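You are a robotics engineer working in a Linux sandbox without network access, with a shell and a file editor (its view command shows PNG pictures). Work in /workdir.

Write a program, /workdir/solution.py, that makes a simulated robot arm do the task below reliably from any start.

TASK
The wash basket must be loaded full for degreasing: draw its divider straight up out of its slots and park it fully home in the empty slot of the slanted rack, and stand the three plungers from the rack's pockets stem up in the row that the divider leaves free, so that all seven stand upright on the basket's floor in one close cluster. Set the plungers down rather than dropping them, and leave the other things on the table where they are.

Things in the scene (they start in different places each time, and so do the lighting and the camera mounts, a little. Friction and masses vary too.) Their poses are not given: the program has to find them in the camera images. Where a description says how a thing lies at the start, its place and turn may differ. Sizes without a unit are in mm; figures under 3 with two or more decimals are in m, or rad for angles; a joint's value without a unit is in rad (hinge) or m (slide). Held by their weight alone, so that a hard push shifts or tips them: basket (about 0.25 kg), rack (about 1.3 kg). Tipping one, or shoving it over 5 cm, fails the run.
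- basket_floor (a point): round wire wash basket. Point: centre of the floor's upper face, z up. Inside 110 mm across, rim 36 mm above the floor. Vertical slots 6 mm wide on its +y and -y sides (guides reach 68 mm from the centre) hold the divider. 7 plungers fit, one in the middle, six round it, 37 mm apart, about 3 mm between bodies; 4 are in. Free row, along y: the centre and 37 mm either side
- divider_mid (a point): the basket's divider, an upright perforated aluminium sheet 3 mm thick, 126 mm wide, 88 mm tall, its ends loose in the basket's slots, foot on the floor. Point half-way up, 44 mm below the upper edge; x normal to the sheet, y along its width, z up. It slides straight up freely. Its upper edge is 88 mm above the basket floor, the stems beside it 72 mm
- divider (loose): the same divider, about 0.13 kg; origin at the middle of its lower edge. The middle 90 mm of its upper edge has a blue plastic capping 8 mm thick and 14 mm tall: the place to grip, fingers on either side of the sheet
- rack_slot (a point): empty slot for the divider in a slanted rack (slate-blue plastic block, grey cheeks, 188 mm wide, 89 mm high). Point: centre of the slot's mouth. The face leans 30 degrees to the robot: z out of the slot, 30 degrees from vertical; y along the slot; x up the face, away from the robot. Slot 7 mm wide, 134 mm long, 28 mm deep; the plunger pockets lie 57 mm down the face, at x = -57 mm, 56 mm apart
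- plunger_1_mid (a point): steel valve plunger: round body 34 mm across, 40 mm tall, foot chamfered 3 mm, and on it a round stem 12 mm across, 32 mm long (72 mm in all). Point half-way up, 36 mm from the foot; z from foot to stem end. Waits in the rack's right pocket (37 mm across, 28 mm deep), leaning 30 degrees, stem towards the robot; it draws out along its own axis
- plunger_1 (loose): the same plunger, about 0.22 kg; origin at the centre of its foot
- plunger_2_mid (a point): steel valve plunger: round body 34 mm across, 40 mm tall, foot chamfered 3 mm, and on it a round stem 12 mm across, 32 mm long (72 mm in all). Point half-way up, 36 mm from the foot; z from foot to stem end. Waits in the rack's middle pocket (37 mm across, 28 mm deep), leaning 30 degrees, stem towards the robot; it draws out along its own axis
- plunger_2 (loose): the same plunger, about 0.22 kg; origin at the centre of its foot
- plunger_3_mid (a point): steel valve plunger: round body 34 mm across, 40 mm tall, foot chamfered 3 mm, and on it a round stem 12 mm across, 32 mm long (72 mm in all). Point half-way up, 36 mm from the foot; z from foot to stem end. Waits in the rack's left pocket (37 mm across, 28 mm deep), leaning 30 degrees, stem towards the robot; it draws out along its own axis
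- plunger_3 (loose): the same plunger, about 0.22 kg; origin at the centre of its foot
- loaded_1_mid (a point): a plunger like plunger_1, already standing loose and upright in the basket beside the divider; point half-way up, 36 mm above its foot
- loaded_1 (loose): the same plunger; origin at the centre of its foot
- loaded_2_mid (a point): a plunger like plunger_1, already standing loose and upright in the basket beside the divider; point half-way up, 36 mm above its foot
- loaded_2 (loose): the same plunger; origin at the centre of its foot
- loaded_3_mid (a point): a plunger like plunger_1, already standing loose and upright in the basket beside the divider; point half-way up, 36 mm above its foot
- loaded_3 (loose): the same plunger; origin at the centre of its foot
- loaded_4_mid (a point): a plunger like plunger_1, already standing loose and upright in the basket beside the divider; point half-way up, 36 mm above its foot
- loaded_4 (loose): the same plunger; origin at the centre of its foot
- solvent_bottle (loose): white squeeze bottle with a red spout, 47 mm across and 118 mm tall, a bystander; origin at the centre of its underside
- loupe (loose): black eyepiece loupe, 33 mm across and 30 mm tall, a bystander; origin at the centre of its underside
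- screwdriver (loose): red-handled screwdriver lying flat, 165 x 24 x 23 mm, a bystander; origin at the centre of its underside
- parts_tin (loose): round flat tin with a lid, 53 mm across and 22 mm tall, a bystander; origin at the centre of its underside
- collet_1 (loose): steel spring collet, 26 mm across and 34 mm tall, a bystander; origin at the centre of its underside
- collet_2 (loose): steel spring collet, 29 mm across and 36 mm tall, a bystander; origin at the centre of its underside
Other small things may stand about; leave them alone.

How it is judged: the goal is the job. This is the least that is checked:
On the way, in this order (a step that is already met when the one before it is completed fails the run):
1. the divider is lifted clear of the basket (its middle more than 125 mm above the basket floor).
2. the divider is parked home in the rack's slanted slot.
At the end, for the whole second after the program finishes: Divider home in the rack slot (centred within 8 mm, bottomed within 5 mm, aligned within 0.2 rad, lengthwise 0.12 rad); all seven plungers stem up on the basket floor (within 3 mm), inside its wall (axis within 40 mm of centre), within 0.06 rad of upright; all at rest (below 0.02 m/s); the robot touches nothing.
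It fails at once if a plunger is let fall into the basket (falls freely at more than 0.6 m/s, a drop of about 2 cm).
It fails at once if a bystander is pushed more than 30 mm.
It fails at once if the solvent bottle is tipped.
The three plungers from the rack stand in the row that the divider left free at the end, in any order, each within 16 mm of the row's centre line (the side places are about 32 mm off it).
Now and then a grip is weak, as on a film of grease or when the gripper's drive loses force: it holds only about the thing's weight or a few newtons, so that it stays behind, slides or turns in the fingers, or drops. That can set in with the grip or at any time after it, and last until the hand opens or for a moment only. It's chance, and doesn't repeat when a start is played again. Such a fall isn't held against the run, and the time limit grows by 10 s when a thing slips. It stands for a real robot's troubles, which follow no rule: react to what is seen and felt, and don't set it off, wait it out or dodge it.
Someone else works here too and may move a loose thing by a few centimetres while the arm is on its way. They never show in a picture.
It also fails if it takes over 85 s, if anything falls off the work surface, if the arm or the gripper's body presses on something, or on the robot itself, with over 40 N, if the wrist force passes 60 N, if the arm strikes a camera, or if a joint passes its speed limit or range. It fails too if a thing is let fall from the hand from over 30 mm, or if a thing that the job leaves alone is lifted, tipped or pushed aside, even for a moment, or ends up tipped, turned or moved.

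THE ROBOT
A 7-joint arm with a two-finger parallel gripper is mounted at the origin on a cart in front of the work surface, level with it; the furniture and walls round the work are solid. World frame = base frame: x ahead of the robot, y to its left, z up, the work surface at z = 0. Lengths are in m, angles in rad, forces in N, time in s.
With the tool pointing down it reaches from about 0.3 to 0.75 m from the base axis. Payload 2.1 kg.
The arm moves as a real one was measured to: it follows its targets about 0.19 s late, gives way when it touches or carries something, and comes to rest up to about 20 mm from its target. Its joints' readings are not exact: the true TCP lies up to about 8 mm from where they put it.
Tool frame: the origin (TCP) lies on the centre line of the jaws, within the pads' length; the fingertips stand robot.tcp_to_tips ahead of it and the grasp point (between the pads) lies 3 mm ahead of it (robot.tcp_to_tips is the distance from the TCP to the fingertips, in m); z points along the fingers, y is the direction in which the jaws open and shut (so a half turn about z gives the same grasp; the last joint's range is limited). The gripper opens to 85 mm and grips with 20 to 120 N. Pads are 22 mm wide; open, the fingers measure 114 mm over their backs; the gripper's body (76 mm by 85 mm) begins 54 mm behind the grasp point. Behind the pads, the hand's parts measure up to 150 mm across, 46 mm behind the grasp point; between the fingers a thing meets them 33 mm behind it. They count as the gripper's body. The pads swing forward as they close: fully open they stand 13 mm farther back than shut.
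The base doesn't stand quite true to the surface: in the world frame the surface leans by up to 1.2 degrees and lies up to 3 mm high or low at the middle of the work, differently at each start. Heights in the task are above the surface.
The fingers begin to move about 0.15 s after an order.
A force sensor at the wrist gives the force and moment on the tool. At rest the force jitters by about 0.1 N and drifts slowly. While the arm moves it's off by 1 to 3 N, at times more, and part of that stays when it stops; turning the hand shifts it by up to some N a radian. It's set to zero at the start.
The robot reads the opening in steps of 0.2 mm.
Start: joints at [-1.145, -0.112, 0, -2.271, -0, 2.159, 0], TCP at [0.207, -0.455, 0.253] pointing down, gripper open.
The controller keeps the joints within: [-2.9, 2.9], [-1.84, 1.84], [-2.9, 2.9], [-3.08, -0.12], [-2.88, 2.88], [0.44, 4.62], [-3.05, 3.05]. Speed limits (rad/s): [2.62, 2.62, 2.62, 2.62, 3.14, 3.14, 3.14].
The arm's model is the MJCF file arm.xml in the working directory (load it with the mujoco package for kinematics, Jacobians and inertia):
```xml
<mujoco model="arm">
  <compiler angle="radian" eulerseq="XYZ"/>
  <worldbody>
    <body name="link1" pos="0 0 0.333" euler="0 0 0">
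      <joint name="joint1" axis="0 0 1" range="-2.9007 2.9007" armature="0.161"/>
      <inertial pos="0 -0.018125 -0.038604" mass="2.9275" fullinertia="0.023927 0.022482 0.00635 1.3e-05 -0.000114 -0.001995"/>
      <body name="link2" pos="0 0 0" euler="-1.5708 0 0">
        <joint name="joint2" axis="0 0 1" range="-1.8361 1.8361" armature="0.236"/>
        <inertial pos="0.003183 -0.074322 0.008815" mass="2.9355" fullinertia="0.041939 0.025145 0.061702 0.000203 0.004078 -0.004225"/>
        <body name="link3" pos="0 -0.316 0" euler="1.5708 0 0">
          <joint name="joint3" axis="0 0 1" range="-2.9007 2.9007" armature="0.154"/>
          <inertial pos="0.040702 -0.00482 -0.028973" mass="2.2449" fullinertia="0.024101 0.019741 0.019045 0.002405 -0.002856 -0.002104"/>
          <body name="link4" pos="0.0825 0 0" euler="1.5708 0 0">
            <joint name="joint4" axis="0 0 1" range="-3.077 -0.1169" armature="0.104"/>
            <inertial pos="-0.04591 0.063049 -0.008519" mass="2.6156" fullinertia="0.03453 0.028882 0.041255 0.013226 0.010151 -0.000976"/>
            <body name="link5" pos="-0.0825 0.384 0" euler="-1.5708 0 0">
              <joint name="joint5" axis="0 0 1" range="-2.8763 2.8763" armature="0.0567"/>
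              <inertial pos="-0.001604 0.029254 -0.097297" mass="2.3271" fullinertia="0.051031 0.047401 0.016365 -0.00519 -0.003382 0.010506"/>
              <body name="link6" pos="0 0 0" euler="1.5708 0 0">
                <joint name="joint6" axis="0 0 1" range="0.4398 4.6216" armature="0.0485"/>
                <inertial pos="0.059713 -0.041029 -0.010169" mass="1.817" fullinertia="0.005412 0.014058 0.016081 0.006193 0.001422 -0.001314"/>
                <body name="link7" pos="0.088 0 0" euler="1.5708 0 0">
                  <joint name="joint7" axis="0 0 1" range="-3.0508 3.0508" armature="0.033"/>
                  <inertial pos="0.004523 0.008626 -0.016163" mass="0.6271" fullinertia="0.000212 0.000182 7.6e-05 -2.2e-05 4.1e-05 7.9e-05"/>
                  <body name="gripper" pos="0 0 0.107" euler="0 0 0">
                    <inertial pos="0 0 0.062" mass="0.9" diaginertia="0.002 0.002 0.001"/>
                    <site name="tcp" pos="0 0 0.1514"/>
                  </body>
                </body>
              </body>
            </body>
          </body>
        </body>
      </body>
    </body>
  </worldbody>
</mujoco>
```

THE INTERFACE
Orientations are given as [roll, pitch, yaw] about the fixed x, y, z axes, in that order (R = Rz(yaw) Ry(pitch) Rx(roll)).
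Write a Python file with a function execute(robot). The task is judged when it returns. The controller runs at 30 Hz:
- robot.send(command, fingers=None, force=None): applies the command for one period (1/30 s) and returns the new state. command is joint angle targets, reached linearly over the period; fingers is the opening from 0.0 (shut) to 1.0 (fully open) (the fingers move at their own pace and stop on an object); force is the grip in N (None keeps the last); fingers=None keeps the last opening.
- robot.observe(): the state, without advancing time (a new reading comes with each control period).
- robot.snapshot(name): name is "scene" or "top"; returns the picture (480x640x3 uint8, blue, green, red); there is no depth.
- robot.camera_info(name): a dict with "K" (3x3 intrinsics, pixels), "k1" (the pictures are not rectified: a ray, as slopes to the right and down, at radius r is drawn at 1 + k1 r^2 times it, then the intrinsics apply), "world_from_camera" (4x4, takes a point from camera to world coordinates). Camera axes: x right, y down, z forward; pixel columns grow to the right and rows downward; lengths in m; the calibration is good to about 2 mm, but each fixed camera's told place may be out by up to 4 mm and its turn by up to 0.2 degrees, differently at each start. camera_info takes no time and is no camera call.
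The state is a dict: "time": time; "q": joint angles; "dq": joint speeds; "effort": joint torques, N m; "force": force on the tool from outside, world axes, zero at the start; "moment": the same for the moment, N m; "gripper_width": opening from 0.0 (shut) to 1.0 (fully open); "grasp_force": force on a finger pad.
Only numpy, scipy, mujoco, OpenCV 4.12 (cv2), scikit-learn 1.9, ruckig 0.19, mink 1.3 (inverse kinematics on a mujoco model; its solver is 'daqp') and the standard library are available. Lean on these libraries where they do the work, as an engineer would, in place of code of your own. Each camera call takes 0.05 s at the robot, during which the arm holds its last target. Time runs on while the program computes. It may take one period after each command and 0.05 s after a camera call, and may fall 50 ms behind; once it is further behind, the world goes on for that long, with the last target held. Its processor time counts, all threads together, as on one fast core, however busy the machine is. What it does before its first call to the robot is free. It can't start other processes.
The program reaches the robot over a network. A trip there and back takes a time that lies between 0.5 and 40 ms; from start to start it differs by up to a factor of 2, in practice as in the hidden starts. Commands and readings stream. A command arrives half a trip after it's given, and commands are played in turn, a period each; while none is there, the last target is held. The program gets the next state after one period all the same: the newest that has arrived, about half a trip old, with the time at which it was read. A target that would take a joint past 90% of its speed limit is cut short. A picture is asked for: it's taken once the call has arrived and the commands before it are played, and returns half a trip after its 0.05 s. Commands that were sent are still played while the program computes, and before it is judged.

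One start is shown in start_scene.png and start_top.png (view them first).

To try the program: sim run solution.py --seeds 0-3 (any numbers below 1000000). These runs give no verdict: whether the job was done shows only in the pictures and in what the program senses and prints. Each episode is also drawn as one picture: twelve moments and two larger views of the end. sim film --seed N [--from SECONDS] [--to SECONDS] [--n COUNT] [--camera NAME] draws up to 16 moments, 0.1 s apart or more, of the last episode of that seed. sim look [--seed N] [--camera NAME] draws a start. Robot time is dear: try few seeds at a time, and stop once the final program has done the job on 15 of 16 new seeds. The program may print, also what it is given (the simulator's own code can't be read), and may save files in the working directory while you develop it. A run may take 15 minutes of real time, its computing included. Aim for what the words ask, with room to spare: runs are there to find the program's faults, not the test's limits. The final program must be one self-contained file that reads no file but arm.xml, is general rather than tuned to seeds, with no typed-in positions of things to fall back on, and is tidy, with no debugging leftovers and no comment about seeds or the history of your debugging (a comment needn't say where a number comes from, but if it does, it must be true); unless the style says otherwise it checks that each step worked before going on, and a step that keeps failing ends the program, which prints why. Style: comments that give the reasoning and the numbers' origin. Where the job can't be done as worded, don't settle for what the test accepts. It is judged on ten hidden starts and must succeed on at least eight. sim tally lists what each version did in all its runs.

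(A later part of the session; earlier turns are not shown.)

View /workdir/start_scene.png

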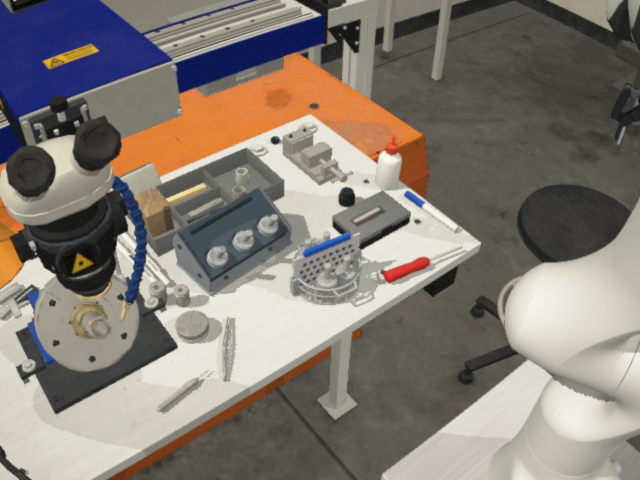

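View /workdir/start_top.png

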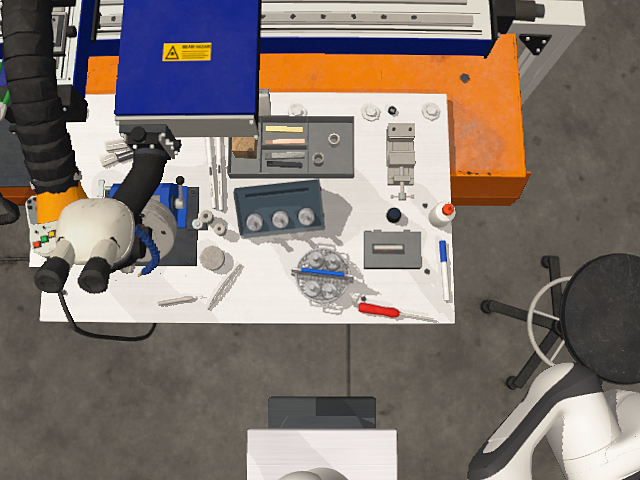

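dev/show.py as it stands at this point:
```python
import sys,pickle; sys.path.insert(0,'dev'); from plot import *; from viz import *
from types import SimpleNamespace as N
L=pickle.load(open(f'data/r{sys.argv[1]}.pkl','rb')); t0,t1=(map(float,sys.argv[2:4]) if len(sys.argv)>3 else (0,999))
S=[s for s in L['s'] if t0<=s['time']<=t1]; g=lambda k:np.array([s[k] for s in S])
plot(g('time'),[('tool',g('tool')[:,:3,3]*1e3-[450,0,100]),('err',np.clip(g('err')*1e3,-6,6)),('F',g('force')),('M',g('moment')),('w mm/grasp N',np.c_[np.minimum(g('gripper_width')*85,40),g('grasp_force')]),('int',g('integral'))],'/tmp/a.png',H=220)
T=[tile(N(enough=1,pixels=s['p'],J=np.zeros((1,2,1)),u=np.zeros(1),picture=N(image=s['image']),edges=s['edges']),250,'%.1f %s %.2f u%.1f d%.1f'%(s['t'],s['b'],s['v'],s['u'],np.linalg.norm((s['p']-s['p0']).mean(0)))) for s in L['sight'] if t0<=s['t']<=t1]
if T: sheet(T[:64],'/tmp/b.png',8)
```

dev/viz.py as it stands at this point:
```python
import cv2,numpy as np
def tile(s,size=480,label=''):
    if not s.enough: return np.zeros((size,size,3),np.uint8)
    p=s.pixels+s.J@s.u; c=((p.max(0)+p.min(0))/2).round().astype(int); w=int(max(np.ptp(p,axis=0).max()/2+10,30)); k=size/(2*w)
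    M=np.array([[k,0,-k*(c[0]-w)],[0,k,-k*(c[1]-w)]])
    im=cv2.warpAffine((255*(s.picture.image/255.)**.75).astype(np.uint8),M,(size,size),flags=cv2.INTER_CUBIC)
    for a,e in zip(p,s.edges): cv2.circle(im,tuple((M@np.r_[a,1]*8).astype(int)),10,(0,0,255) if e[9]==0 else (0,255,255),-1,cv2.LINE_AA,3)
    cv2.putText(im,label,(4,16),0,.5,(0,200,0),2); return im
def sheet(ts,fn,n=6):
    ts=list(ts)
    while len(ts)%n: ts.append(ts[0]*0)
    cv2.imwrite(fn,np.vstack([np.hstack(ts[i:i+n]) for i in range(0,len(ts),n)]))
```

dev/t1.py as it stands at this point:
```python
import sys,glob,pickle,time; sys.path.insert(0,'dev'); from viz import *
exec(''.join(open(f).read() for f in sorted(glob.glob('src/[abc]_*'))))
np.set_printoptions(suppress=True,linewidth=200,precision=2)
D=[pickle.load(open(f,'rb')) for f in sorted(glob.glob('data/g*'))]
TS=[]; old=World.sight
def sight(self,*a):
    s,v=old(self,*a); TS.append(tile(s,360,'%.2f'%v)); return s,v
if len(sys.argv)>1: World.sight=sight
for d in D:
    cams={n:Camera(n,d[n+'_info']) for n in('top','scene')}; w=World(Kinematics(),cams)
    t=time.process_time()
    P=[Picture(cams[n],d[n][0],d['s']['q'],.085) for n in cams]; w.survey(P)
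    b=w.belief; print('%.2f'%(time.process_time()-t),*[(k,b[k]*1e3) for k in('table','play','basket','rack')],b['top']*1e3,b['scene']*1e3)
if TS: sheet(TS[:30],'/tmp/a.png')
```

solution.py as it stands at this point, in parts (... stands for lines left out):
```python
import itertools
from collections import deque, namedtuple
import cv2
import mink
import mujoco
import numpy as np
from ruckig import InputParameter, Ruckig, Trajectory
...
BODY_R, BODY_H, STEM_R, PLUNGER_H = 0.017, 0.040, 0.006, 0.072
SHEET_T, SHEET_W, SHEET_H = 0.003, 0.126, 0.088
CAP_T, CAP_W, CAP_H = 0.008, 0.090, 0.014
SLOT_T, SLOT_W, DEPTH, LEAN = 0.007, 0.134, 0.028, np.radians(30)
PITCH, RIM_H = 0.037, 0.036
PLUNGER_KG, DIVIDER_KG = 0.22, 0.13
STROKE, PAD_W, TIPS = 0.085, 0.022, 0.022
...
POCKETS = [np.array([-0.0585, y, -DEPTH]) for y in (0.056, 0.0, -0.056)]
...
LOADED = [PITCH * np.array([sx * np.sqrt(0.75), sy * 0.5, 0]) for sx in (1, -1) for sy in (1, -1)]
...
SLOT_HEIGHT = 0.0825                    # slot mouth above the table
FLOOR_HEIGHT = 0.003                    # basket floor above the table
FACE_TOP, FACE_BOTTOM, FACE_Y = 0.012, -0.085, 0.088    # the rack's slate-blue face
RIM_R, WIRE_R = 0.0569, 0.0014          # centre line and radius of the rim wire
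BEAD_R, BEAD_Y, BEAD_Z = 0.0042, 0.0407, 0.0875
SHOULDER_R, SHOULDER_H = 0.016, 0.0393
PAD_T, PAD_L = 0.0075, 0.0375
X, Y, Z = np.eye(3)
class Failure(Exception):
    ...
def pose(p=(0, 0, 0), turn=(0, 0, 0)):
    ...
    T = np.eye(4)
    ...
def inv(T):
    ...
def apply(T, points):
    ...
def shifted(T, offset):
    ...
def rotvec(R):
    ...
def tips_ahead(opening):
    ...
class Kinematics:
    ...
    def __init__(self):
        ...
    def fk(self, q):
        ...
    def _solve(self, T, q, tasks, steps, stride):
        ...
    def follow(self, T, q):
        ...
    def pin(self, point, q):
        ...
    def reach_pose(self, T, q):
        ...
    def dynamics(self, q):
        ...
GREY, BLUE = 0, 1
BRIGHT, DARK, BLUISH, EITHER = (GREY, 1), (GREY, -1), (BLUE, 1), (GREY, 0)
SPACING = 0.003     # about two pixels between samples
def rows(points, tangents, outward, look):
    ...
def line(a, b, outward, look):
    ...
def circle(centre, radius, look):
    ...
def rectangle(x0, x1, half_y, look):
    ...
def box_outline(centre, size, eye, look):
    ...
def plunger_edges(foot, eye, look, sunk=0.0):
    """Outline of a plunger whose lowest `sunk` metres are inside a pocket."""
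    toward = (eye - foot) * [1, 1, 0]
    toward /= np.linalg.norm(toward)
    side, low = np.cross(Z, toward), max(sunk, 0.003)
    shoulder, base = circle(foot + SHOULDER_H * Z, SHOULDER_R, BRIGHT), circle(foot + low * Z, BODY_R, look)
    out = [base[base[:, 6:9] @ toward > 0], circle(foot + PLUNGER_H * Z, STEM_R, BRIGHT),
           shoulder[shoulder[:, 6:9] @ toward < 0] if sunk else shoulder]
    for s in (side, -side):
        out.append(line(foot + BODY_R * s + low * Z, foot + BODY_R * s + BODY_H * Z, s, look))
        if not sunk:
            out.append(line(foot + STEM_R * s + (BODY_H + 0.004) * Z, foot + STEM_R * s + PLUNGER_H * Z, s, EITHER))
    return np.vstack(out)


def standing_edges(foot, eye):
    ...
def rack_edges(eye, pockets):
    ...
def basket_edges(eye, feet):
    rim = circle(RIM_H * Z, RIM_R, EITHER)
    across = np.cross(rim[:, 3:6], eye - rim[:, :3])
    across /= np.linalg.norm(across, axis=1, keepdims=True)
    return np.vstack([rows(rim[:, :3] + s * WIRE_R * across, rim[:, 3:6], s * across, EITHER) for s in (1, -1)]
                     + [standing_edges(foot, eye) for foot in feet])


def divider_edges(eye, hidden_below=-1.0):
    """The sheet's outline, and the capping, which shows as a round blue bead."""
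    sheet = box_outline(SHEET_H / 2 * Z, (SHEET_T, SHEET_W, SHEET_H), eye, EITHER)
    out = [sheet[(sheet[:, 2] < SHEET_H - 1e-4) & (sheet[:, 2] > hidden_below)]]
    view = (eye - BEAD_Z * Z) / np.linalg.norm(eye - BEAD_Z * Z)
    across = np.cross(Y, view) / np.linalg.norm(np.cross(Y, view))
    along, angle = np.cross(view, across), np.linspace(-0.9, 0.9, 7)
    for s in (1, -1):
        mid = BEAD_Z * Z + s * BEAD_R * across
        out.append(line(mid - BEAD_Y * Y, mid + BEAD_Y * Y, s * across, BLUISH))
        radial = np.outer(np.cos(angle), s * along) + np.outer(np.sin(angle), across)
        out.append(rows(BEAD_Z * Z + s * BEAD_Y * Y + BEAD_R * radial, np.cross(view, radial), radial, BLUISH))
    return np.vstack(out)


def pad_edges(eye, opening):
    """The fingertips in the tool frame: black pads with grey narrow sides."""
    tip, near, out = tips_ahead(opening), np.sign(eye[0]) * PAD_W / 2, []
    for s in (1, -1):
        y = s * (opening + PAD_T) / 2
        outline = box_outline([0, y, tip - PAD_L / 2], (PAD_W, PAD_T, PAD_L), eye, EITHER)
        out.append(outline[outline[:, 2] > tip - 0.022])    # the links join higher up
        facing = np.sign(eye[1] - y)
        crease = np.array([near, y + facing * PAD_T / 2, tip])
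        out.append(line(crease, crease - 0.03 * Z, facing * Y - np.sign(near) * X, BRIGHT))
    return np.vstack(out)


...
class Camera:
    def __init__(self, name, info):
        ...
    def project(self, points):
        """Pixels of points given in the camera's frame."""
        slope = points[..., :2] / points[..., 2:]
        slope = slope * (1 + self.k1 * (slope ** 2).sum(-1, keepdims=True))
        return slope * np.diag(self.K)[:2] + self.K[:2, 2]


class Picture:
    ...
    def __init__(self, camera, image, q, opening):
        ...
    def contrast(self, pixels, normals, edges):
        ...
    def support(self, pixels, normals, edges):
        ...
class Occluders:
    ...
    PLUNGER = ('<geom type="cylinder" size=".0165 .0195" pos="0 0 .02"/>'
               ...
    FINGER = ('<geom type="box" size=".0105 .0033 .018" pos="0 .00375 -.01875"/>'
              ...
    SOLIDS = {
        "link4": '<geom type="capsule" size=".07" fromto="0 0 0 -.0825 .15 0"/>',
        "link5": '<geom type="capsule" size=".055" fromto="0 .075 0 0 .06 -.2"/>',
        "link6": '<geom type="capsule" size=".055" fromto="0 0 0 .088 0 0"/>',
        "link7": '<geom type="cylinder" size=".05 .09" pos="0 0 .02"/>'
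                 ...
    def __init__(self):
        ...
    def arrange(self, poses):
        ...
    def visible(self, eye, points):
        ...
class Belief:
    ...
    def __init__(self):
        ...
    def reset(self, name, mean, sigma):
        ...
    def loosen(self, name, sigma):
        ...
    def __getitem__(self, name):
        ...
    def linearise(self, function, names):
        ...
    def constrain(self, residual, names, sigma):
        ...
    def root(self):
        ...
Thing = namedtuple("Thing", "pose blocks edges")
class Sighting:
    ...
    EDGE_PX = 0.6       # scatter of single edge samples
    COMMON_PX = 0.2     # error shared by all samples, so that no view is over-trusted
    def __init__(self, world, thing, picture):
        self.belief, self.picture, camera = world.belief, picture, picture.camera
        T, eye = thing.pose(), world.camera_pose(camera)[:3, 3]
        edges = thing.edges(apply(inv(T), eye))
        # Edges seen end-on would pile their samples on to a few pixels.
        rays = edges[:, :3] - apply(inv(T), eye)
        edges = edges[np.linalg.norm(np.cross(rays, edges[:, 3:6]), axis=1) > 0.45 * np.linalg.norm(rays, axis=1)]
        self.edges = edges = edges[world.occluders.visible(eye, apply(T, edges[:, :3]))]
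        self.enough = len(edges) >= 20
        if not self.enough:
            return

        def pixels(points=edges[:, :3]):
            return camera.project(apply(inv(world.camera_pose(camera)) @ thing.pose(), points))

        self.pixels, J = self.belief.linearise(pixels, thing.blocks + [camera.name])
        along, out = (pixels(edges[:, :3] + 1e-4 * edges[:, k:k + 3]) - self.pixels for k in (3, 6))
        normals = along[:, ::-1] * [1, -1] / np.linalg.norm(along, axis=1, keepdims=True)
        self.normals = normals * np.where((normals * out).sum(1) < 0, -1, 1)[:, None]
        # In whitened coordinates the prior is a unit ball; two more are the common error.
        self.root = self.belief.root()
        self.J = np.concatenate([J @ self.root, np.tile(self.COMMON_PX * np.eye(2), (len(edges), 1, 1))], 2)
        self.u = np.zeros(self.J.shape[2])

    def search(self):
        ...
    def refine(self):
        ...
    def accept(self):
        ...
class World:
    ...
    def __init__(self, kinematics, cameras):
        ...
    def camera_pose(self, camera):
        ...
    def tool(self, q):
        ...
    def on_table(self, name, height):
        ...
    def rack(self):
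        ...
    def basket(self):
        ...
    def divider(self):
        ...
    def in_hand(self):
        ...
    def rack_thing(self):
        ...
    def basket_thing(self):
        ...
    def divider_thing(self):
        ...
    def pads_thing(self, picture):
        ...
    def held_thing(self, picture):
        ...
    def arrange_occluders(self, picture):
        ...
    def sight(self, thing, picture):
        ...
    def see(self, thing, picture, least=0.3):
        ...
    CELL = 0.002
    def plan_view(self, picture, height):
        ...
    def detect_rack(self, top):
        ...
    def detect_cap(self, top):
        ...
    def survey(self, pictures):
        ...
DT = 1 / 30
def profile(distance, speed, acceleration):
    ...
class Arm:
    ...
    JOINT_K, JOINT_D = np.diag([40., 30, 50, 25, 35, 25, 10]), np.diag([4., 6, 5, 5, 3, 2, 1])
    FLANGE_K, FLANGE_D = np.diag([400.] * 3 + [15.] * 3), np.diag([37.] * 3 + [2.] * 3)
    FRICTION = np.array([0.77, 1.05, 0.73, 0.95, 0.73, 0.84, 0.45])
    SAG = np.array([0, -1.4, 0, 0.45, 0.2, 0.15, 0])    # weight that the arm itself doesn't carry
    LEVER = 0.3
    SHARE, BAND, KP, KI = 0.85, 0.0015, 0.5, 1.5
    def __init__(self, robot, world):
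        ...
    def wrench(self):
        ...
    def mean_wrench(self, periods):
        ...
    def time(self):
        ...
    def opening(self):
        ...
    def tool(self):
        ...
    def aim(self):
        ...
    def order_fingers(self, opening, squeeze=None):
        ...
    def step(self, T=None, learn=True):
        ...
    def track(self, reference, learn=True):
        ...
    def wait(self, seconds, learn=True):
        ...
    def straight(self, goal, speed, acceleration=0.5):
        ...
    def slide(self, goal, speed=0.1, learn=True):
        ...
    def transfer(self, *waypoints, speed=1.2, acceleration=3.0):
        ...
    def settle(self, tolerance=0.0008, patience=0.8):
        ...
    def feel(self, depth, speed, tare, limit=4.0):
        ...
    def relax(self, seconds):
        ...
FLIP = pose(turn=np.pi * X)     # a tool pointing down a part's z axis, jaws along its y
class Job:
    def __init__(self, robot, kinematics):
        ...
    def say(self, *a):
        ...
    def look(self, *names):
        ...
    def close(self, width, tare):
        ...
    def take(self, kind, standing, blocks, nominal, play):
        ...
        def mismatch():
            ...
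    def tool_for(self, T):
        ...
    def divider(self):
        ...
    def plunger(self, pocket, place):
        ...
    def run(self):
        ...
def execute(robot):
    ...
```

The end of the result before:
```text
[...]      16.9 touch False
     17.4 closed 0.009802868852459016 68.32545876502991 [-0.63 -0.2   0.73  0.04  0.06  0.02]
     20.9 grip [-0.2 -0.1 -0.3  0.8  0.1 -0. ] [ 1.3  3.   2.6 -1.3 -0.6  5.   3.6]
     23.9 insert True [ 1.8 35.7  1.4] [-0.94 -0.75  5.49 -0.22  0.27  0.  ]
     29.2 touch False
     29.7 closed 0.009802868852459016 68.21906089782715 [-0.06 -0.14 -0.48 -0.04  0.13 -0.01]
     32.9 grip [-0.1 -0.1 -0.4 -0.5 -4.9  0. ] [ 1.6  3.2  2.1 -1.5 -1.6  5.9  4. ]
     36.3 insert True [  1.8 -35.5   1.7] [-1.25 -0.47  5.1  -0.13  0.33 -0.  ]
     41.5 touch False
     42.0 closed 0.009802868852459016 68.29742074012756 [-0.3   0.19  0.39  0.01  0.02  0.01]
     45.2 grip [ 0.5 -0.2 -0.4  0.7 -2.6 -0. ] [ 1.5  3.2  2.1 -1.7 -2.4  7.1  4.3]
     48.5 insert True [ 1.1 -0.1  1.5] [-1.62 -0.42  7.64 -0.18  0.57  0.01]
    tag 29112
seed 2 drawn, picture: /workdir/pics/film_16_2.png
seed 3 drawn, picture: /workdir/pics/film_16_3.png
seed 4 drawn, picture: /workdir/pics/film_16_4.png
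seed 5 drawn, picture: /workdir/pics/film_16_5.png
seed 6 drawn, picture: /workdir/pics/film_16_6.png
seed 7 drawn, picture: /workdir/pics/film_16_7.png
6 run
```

```bash
cd /workdir; cat > dev/bundle.py <<'E'
import sys,glob,pickle
src=''.join(open(f).read() for f in sorted(glob.glob('src/[abc]_*')))
src=src.replace("edges = thing.edges(apply(inv(T), eye))","setg(world.belief); eb=apply(inv(T), eye); edges = thing.edges(eb); edges=np.c_[edges,np.arange(len(edges))]")
src=src.replace("def pixels(points=edges[:, :3]):\n","def pixels(points=None):\n            setg(world.belief)\n            if points is None:\n                e2=thing.edges(eb); points=e2[np.minimum(edges[:,11].astype(int),len(e2)-1),:3]; points=np.where(np.abs(points-edges[:,:3]).max(1,keepdims=True)>1e-4,edges[:,:3],points)\n")
src=src.replace("thing.blocks + [camera.name])","thing.blocks + [camera.name,'geo'])")
src=src.replace("tip, near, out = tips_ahead(opening)","tip, near, out = TIP_D+tips_ahead(opening)").replace("foot + PLUNGER_H * Z, STEM_R, BRIGHT","foot + STEM_TOP * Z, STEM_R, BRIGHT").replace("circle(RIM_H * Z, RIM_R","circle(RIM_Z * Z, RIM_R")
src=src.replace("return slope * np.diag","return (1+FS*(self.name=='scene')+FT*(self.name=='top'))*slope * np.diag")
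src=src.replace("sheet = box_outline(SHEET_H / 2 * Z,","sheet = box_outline((SHEET_D+SHEET_H / 2) * Z,").replace("SHEET_H - 1e-4","SHEET_D+SHEET_H - 1e-4")
exec(src); np.set_printoptions(suppress=True,linewidth=200,precision=1)
TIP_D=FS=FT=SHEET_D=0; STEM_TOP=.072; RIM_Z=.036; PX=-.0585
names='FLOOR_HEIGHT BEAD_Z BEAD_R BEAD_Y RIM_Z RIM_R SHOULDER_H SHOULDER_R STEM_TOP TIP_D PAD_T PX FACE_TOP FACE_BOTTOM FACE_Y SHEET_D FS FT SLOT_HEIGHT'.split()
def setg(b):
    globals().update(zip(names,b['geo']))
    for p in POCKETS: p[0]=PX
g=np.array([globals()[n] for n in names]); sig=np.full(len(g),.002); sig[-3:-1]=float(sys.argv[1]); 
for it in range(2):
  GP=np.diag(sig**2)
  for f in sorted(glob.glob('data/r*.pkl')):
    L=pickle.load(open(f,'rb')); cams={n:Camera(n,L['info'][n]) for n in L['info']}; w=World(Kinematics(),cams); b=w.belief
    b.reset('geo',g,sig); s=b.blocks['geo']; b.P[s,s]=GP; setg(b)
    S=L['s']; t=np.array([x['time'] for x in S]); gf=np.array([x['grasp_force'] for x in S])>5
    on=np.where(gf[1:]&~gf[:-1])[0]+5; off=np.where(~gf[1:]&gf[:-1])[0]-5
    ev=[(x['t'],i,'see',x) for i,x in enumerate(L['sight'])]+[(t[i],0,'take',i) for i in on]+[(t[i],0,'touch',i) for i in off]
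    s0=L['sight'][0]; w.middle=s0['w']['middle']
    for k,sg in (('rack',[.005,.005,.04]),('basket',[.005,.005,.03]),('play',[.0007,.001,.015,.007])): b.reset(k,s0['x'][s0['blocks'][k]],sg)
    U=[];R=[];n=0
    for tt,_,kind,x in sorted(ev,key=lambda e:e[:2]):
        if kind=='see':
            w.in_basket=x['w']['in_basket']; w.in_rack=[min(POCKETS,key=lambda p:abs(p[1]-r[1])) for r in x['w']['in_rack']]
            p=Picture(cams[x['cam']],x['image'],x['q'],x['opening'])
            th={'rack':w.rack_thing,'basket':w.basket_thing,'play':w.divider_thing,'joints':lambda:w.pads_thing(p),'grip':lambda:w.held_thing(p)}[x['b']]()
            sg,v=w.sight(th,p)
            if v>.3: sg.accept(); U.append(np.linalg.norm(sg.u))
            setg(b)
        elif kind=='take':
            q=S[x]['q']; nx=[y for y in L['sight'] if y['t']>tt][0]; w.held,w.grip=nx['w']['held'],nx['w']['grip']
            b.reset('grip',0,[0.02, 0.0002, 0.02, 0.003, 0.1, 0.003]); pk=POCKETS[[0,0,2,1][n]]
            def mis():
                setg(b); a,c=w.in_hand(),inv(w.tool(q))@(w.divider() if n==0 else w.rack()@pose(pk)); return np.r_[(a-c)[:3,3],rotvec(a@inv(c))[1]]
            b.constrain(mis,list(b.blocks),[.0007,.002,.0005,.01])
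        else:
            q=S[x]['q']
            def res():
                setg(b); return (inv(w.rack()@pose(-DEPTH*Z) if n==0 else w.basket())@w.tool(q)@w.in_hand())[2:3,3]
            R.append(res()[0]*1e3); b.constrain(res,list(b.blocks),[.0005])
            if n==0: w.divider_in='rack'; b.reset("play", [0.001, 0, -0.1, 0], [0.001, 0.002, 0.04, 0.01])
            w.held=None; n+=1
    g=b['geo'].copy(); GP=b.P[s,s].copy(); print(f,np.array(R),'u',np.mean(U).round(2),np.max(U).round(1),b['joints']*1e3,b['table']*1e3,b['play']*1e3)
  print(*['%s=%.1f(%.1f)'%(n,v*1e3,e*1e3) for n,v,e in zip(names,g,np.sqrt(np.diag(GP)))])
E
export OMP_NUM_THREADS=1; python dev/bundle.py 1e-6 > /tmp/o1 & python dev/bundle.py 3e-3 >/tmp/o2; wait; cat /tmp/o1 /tmp/o2
```

```text
data/r17257.pkl [-2.1 -0.4  1.2 -0.5] u 1.56 3.7 [ 1.8  4.4  1.5 -2.5  3.7  1.   0.8] [-1.3 -3.   6.6] [   1.7    0.9 -134.9    0.5]
data/r29112.pkl [-1.5 -2.   0.1  0.5] u 1.38 3.1 [ 1.3  3.1  2.3 -2.9  4.4  2.3  2.6] [  0.8  14.5 -15.2] [   0.7   -0.4 -124.5    0.3]
data/r34860.pkl [-1.5 -0.5  0.8  0.5] u 1.44 3.7 [ 1.8  3.9  1.6 -1.   4.9  3.2  1.6] [-2.4 10.7 -9.1] [   1.4   -1.  -135.1    1.1]
data/r63422.pkl [-1.3  2.8 -0.2 -0.1] u 1.04 2.5 [-0.2  1.6  2.5 -0.5  0.8  5.6  1.2] [ -0.6   5.3 -24.4] [   0.7    0.9 -125.4   -1.9]
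data/r65579.pkl [-1.6  0.7  0.9  0.5] u 1.24 2.6 [ 4.   1.7  3.6 -1.5  2.8  3.4 -2.1] [-0.1 -3.  11.4] [   0.7    0.3 -129.6    5.4]
data/r17257.pkl [-2.  -0.4  1.2 -0.6] u 1.55 3.7 [ 1.7  3.6  1.4 -2.7  4.   0.9  1.1] [-1.1 -3.1  6.5] [   1.7    0.9 -135.     0.4]
data/r29112.pkl [-1.6 -1.9  0.2  0.6] u 1.37 2.9 [ 1.6  2.7  2.6 -3.3  4.6  2.3  2.8] [  0.8  14.2 -15.3] [   0.7   -0.4 -125.1   -0.4]
data/r34860.pkl [-1.6 -0.5  0.9  0.5] u 1.45 3.6 [ 2.2  3.6  2.  -1.5  5.2  3.3  1.9] [-2.4 10.3 -9.3] [   1.4   -1.  -135.     1.1]
data/r63422.pkl [-1.5  2.9 -0.  -0.1] u 1.0 2.3 [ 0.3  1.3  2.8 -1.1  1.1  5.7  1.4] [ -0.6   4.4 -24.9] [   0.7    0.8 -124.8   -1.9]
data/r65579.pkl [-1.6  0.9  0.9  0.6] u 1.22 2.7 [ 4.3  0.6  4.2 -2.5  3.2  4.5 -0.1] [-0.8  2.4 10.2] [   0.7    0.5 -128.7    5.5]
Traceback (most recent call last):
  File "/workdir/dev/bundle.py", line 37, in <module>
    b.reset('grip',0,[0.02, 0.0002, 0.02, 0.003, 0.1, 0.003]); pk=POCKETS[[0,0,2,1][n]]
                                                                          ~~~~~~~~~^^^
IndexError: list index out of range
Traceback (most recent call last):
  File "/workdir/dev/bundle.py", line 37, in <module>
    b.reset('grip',0,[0.02, 0.0002, 0.02, 0.003, 0.1, 0.003]); pk=POCKETS[[0,0,2,1][n]]
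                                                                          ~~~~~~~~~^^^
IndexError: list index out of range
```

```bash
cd /workdir; python dev/show.py 80302;  sed -i "s/for x in S\])>5/for x in S])>5; gf=np.convolve(gf,np.ones(7),'same')>3/" dev/bundle.py; export OMP_NUM_THREADS=1; python dev/bundle.py 1e-6 > /tmp/o1 & python dev/bundle.py 3e-3 >/tmp/o2; wait; tail -8 /tmp/o1; tail -8 /tmp/o2
```

View /tmp/a.png

```text
data/r17257.pkl [-1.2 -0.6  1.  -0.7] u 1.53 3.6 [ 1.6  4.2  1.3 -3.   4.   0.2  1.1] [-0.8 -3.3  7.2] [   1.6    0.9 -135.1    0.4]
data/r29112.pkl [-1.4 -2.1  0.1  0.5] u 1.42 3.1 [ 1.5  2.9  2.4 -3.1  4.5  2.1  2.1] [  1.4  14.1 -15.1] [   0.7   -0.4 -124.6   -0.2]
data/r34860.pkl [-1.3 -0.6  0.7  0.4] u 1.41 3.6 [ 1.9  3.6  1.5 -1.4  5.4  3.1  1.2] [-2.1 10.5 -9.1] [   1.4   -1.  -134.6    1.2]
data/r63422.pkl [-1.2  2.8 -0.2 -0.1] u 1.03 2.6 [-0.2  1.4  2.4 -0.7  0.8  5.4  1.5] [ -0.2   4.9 -24.6] [   0.7    0.8 -125.6   -1.8]
data/r65579.pkl [-1.6  0.6  0.8  0.4] u 1.27 2.6 [ 4.1  1.5  3.4 -1.5  2.8  3.8 -2.2] [-0. -3. 11.] [   0.7    0.3 -129.5    5.4]
data/r80302.pkl [-0.5  0.7 -0.2 -0.3] u 1.23 2.5 [ 2.3  3.7  1.6  1.4  0.5 -0.2  1.2] [ 1.1 -2.5 11. ] [   0.9    0.5 -125.3    3. ]
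data/r99655.pkl [-1.1  1.2  1.   0.5] u 1.13 2.5 [ 2.3  1.4  3.7  1.   1.6  2.9 -3.2] [ 0.8 14.8 -2.6] [   1.    -0.4 -131.3    3.6]
FLOOR_HEIGHT=4.3(0.8) BEAD_Z=84.5(0.2) BEAD_R=3.7(0.0) BEAD_Y=40.5(0.1) RIM_Z=34.8(0.1) RIM_R=56.5(0.0) SHOULDER_H=37.8(0.1) SHOULDER_R=16.0(0.0) STEM_TOP=71.8(0.1) TIP_D=-1.7(0.4) PAD_T=9.1(0.1) PX=-58.8(0.1) FACE_TOP=11.8(0.0) FACE_BOTTOM=-84.9(0.1) FACE_Y=88.1(0.0) SHEET_D=-0.1(0.3) FS=-0.0(0.0) FT=0.0(0.0) SLOT_HEIGHT=79.6(0.8)
data/r17257.pkl [-1.3 -0.7  1.  -0.7] u 1.5 3.8 [ 1.9  3.5  1.6 -3.1  3.7  0.2  1. ] [-0.6 -3.3  6.4] [   1.6    0.9 -134.8    0.5]
data/r29112.pkl [-1.6 -2.   0.1  0.6] u 1.39 2.8 [ 1.8  2.7  2.7 -3.6  4.9  2.2  2.8] [  1.2  14.  -15.3] [   0.7   -0.4 -124.8   -0.5]
data/r34860.pkl [-1.5 -0.6  0.8  0.4] u 1.44 3.7 [ 2.4  3.7  2.2 -1.6  5.4  3.2  1.9] [-2.2 10.8 -9.3] [   1.3   -1.  -134.9    1.3]
data/r63422.pkl [-1.6  2.9 -0.  -0.1] u 1.0 2.4 [ 0.5  1.3  2.7 -1.2  1.1  5.6  1.5] [ -0.2   3.9 -25.3] [   0.7    0.7 -125.2   -2. ]
data/r65579.pkl [-1.6  0.9  0.9  0.6] u 1.25 2.9 [ 4.5  0.5  4.4 -2.9  3.5  4.5  0.1] [-0.5  2.2  9.8] [   0.7    0.5 -128.6    5.7]
data/r80302.pkl [-0.8  0.8 -0.1 -0.3] u 1.23 2.2 [2.8 3.5 2.2 0.7 1.5 0.  1.6] [ 1.2 -3.3 10.7] [   0.9    0.5 -125.4    3.1]
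data/r99655.pkl [-1.5  1.2  1.1  0.6] u 1.12 2.3 [ 3.2  1.2  3.8  0.8  2.   2.7 -2.8] [ 1.  14.9 -3.2] [   1.    -0.4 -130.8    3.7]
FLOOR_HEIGHT=4.2(0.8) BEAD_Z=84.6(0.2) BEAD_R=3.7(0.0) BEAD_Y=40.5(0.1) RIM_Z=34.7(0.1) RIM_R=56.6(0.0) SHOULDER_H=37.7(0.1) SHOULDER_R=16.0(0.0) STEM_TOP=71.9(0.1) TIP_D=-1.8(0.4) PAD_T=9.1(0.1) PX=-58.9(0.1) FACE_TOP=11.8(0.0) FACE_BOTTOM=-85.0(0.1) FACE_Y=88.1(0.1) SHEET_D=-0.1(0.3) FS=-5.0(1.0) FT=1.8(0.9) SLOT_HEIGHT=79.5(0.8)
```

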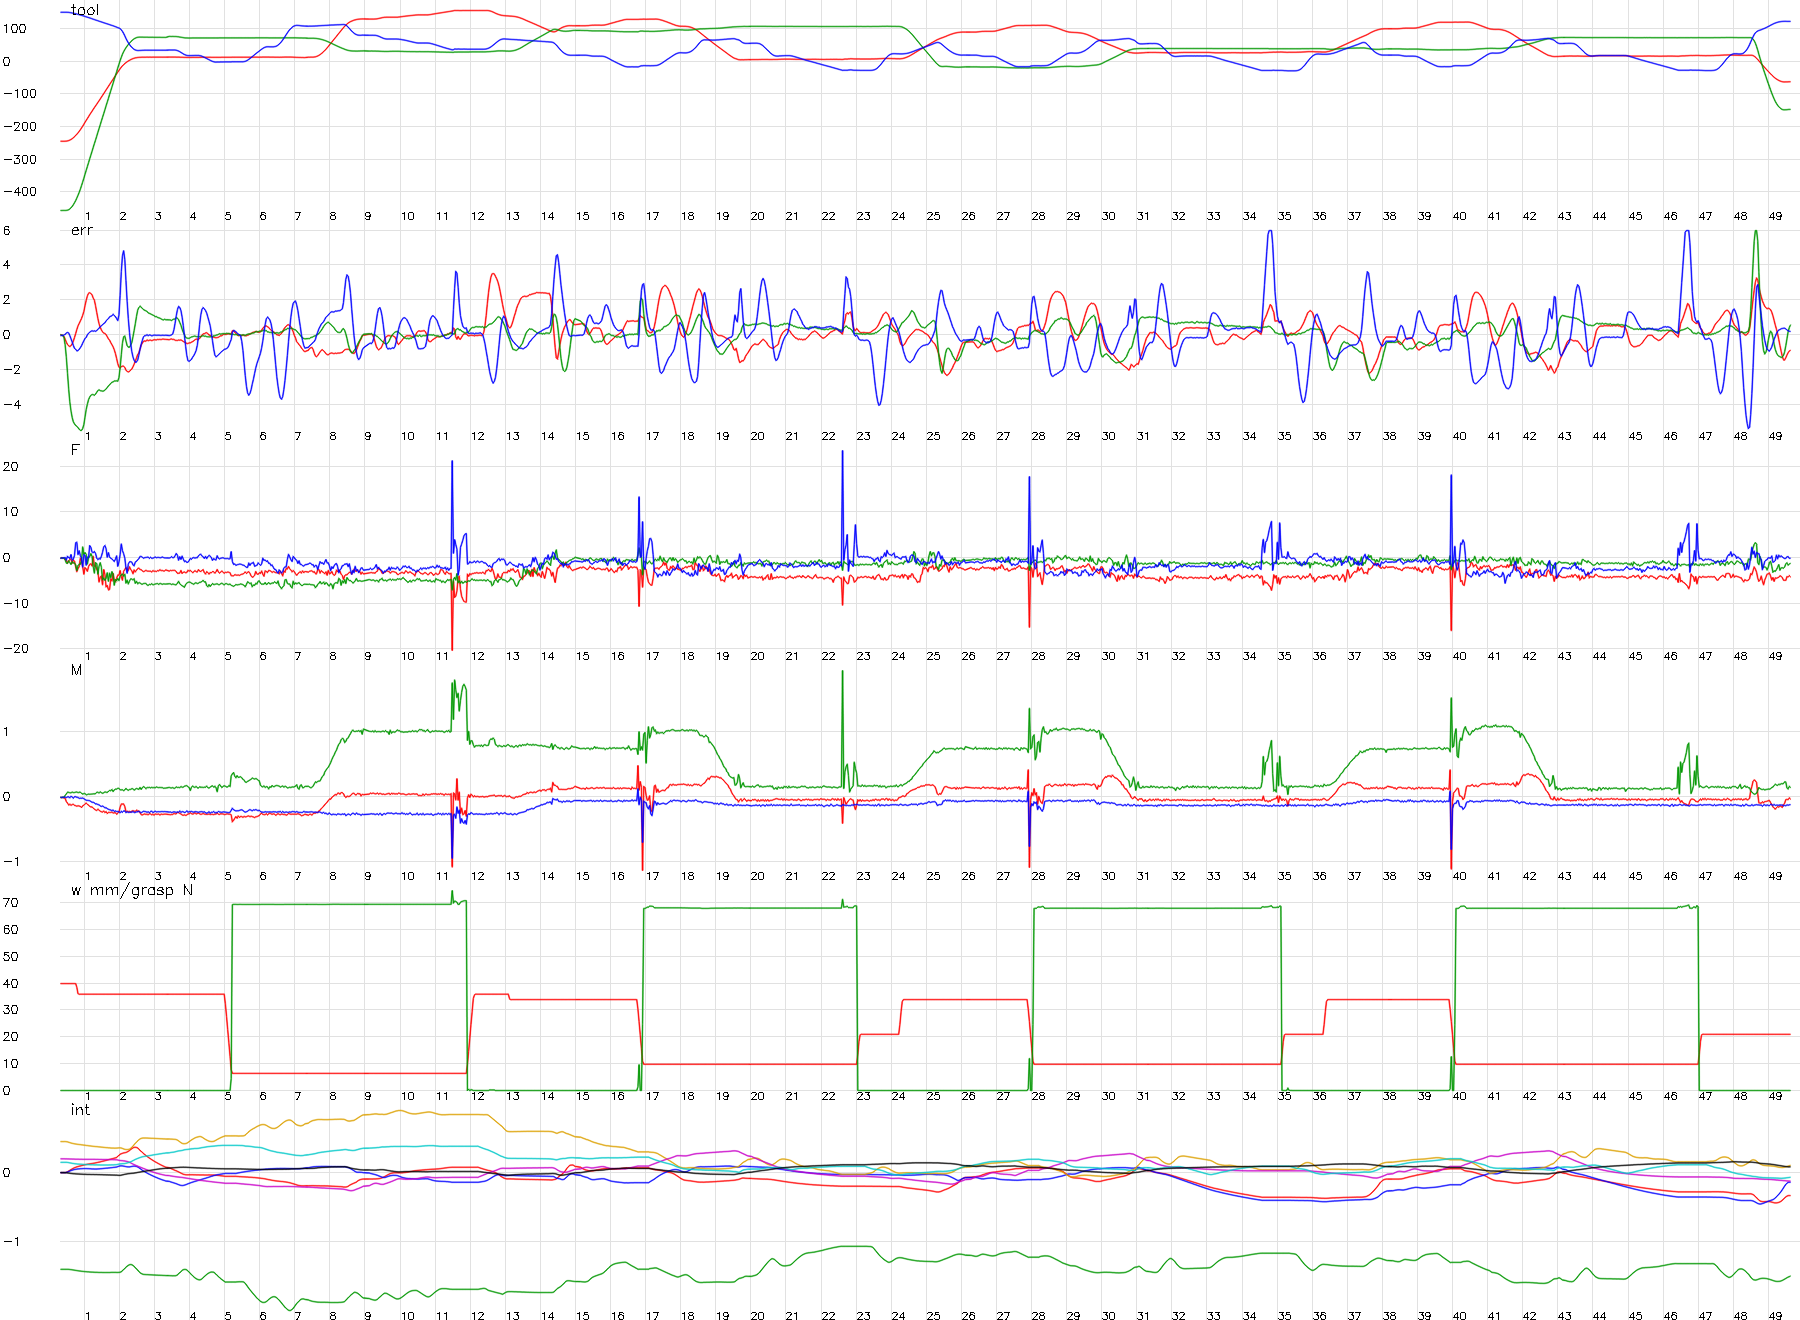

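```bash
cd /workdir; cat > dev/ends.py <<'E'
import sys,glob,pickle,cv2,numpy as np; sys.path.insert(0,'dev'); from viz import *
T=[]
for f in ([f'data/r{a}.pkl' for a in sys.argv[1:]] or sorted(glob.glob('data/r*.pkl'))):
    L=pickle.load(open(f,'rb')); top=[s['image'] for s in L['sight'] if s['cam']=='top']; sc=[s['image'] for s in L['sight'] if s['cam']=='scene']
    a,b=top[0][140:340,170:470],top[-1][140:340,170:470]
    t=np.hstack([cv2.resize(x,(450,300),interpolation=2) for x in (cv2.absdiff(a,b)//2+b//2,sc[-1][170:350,150:420])]); cv2.putText(t,f[6:11],(4,16),0,.6,(0,0,255),2); T.append(t)
sheet(T,'/tmp/a.png',2)
E
python dev/ends.py
```

View /tmp/a.png

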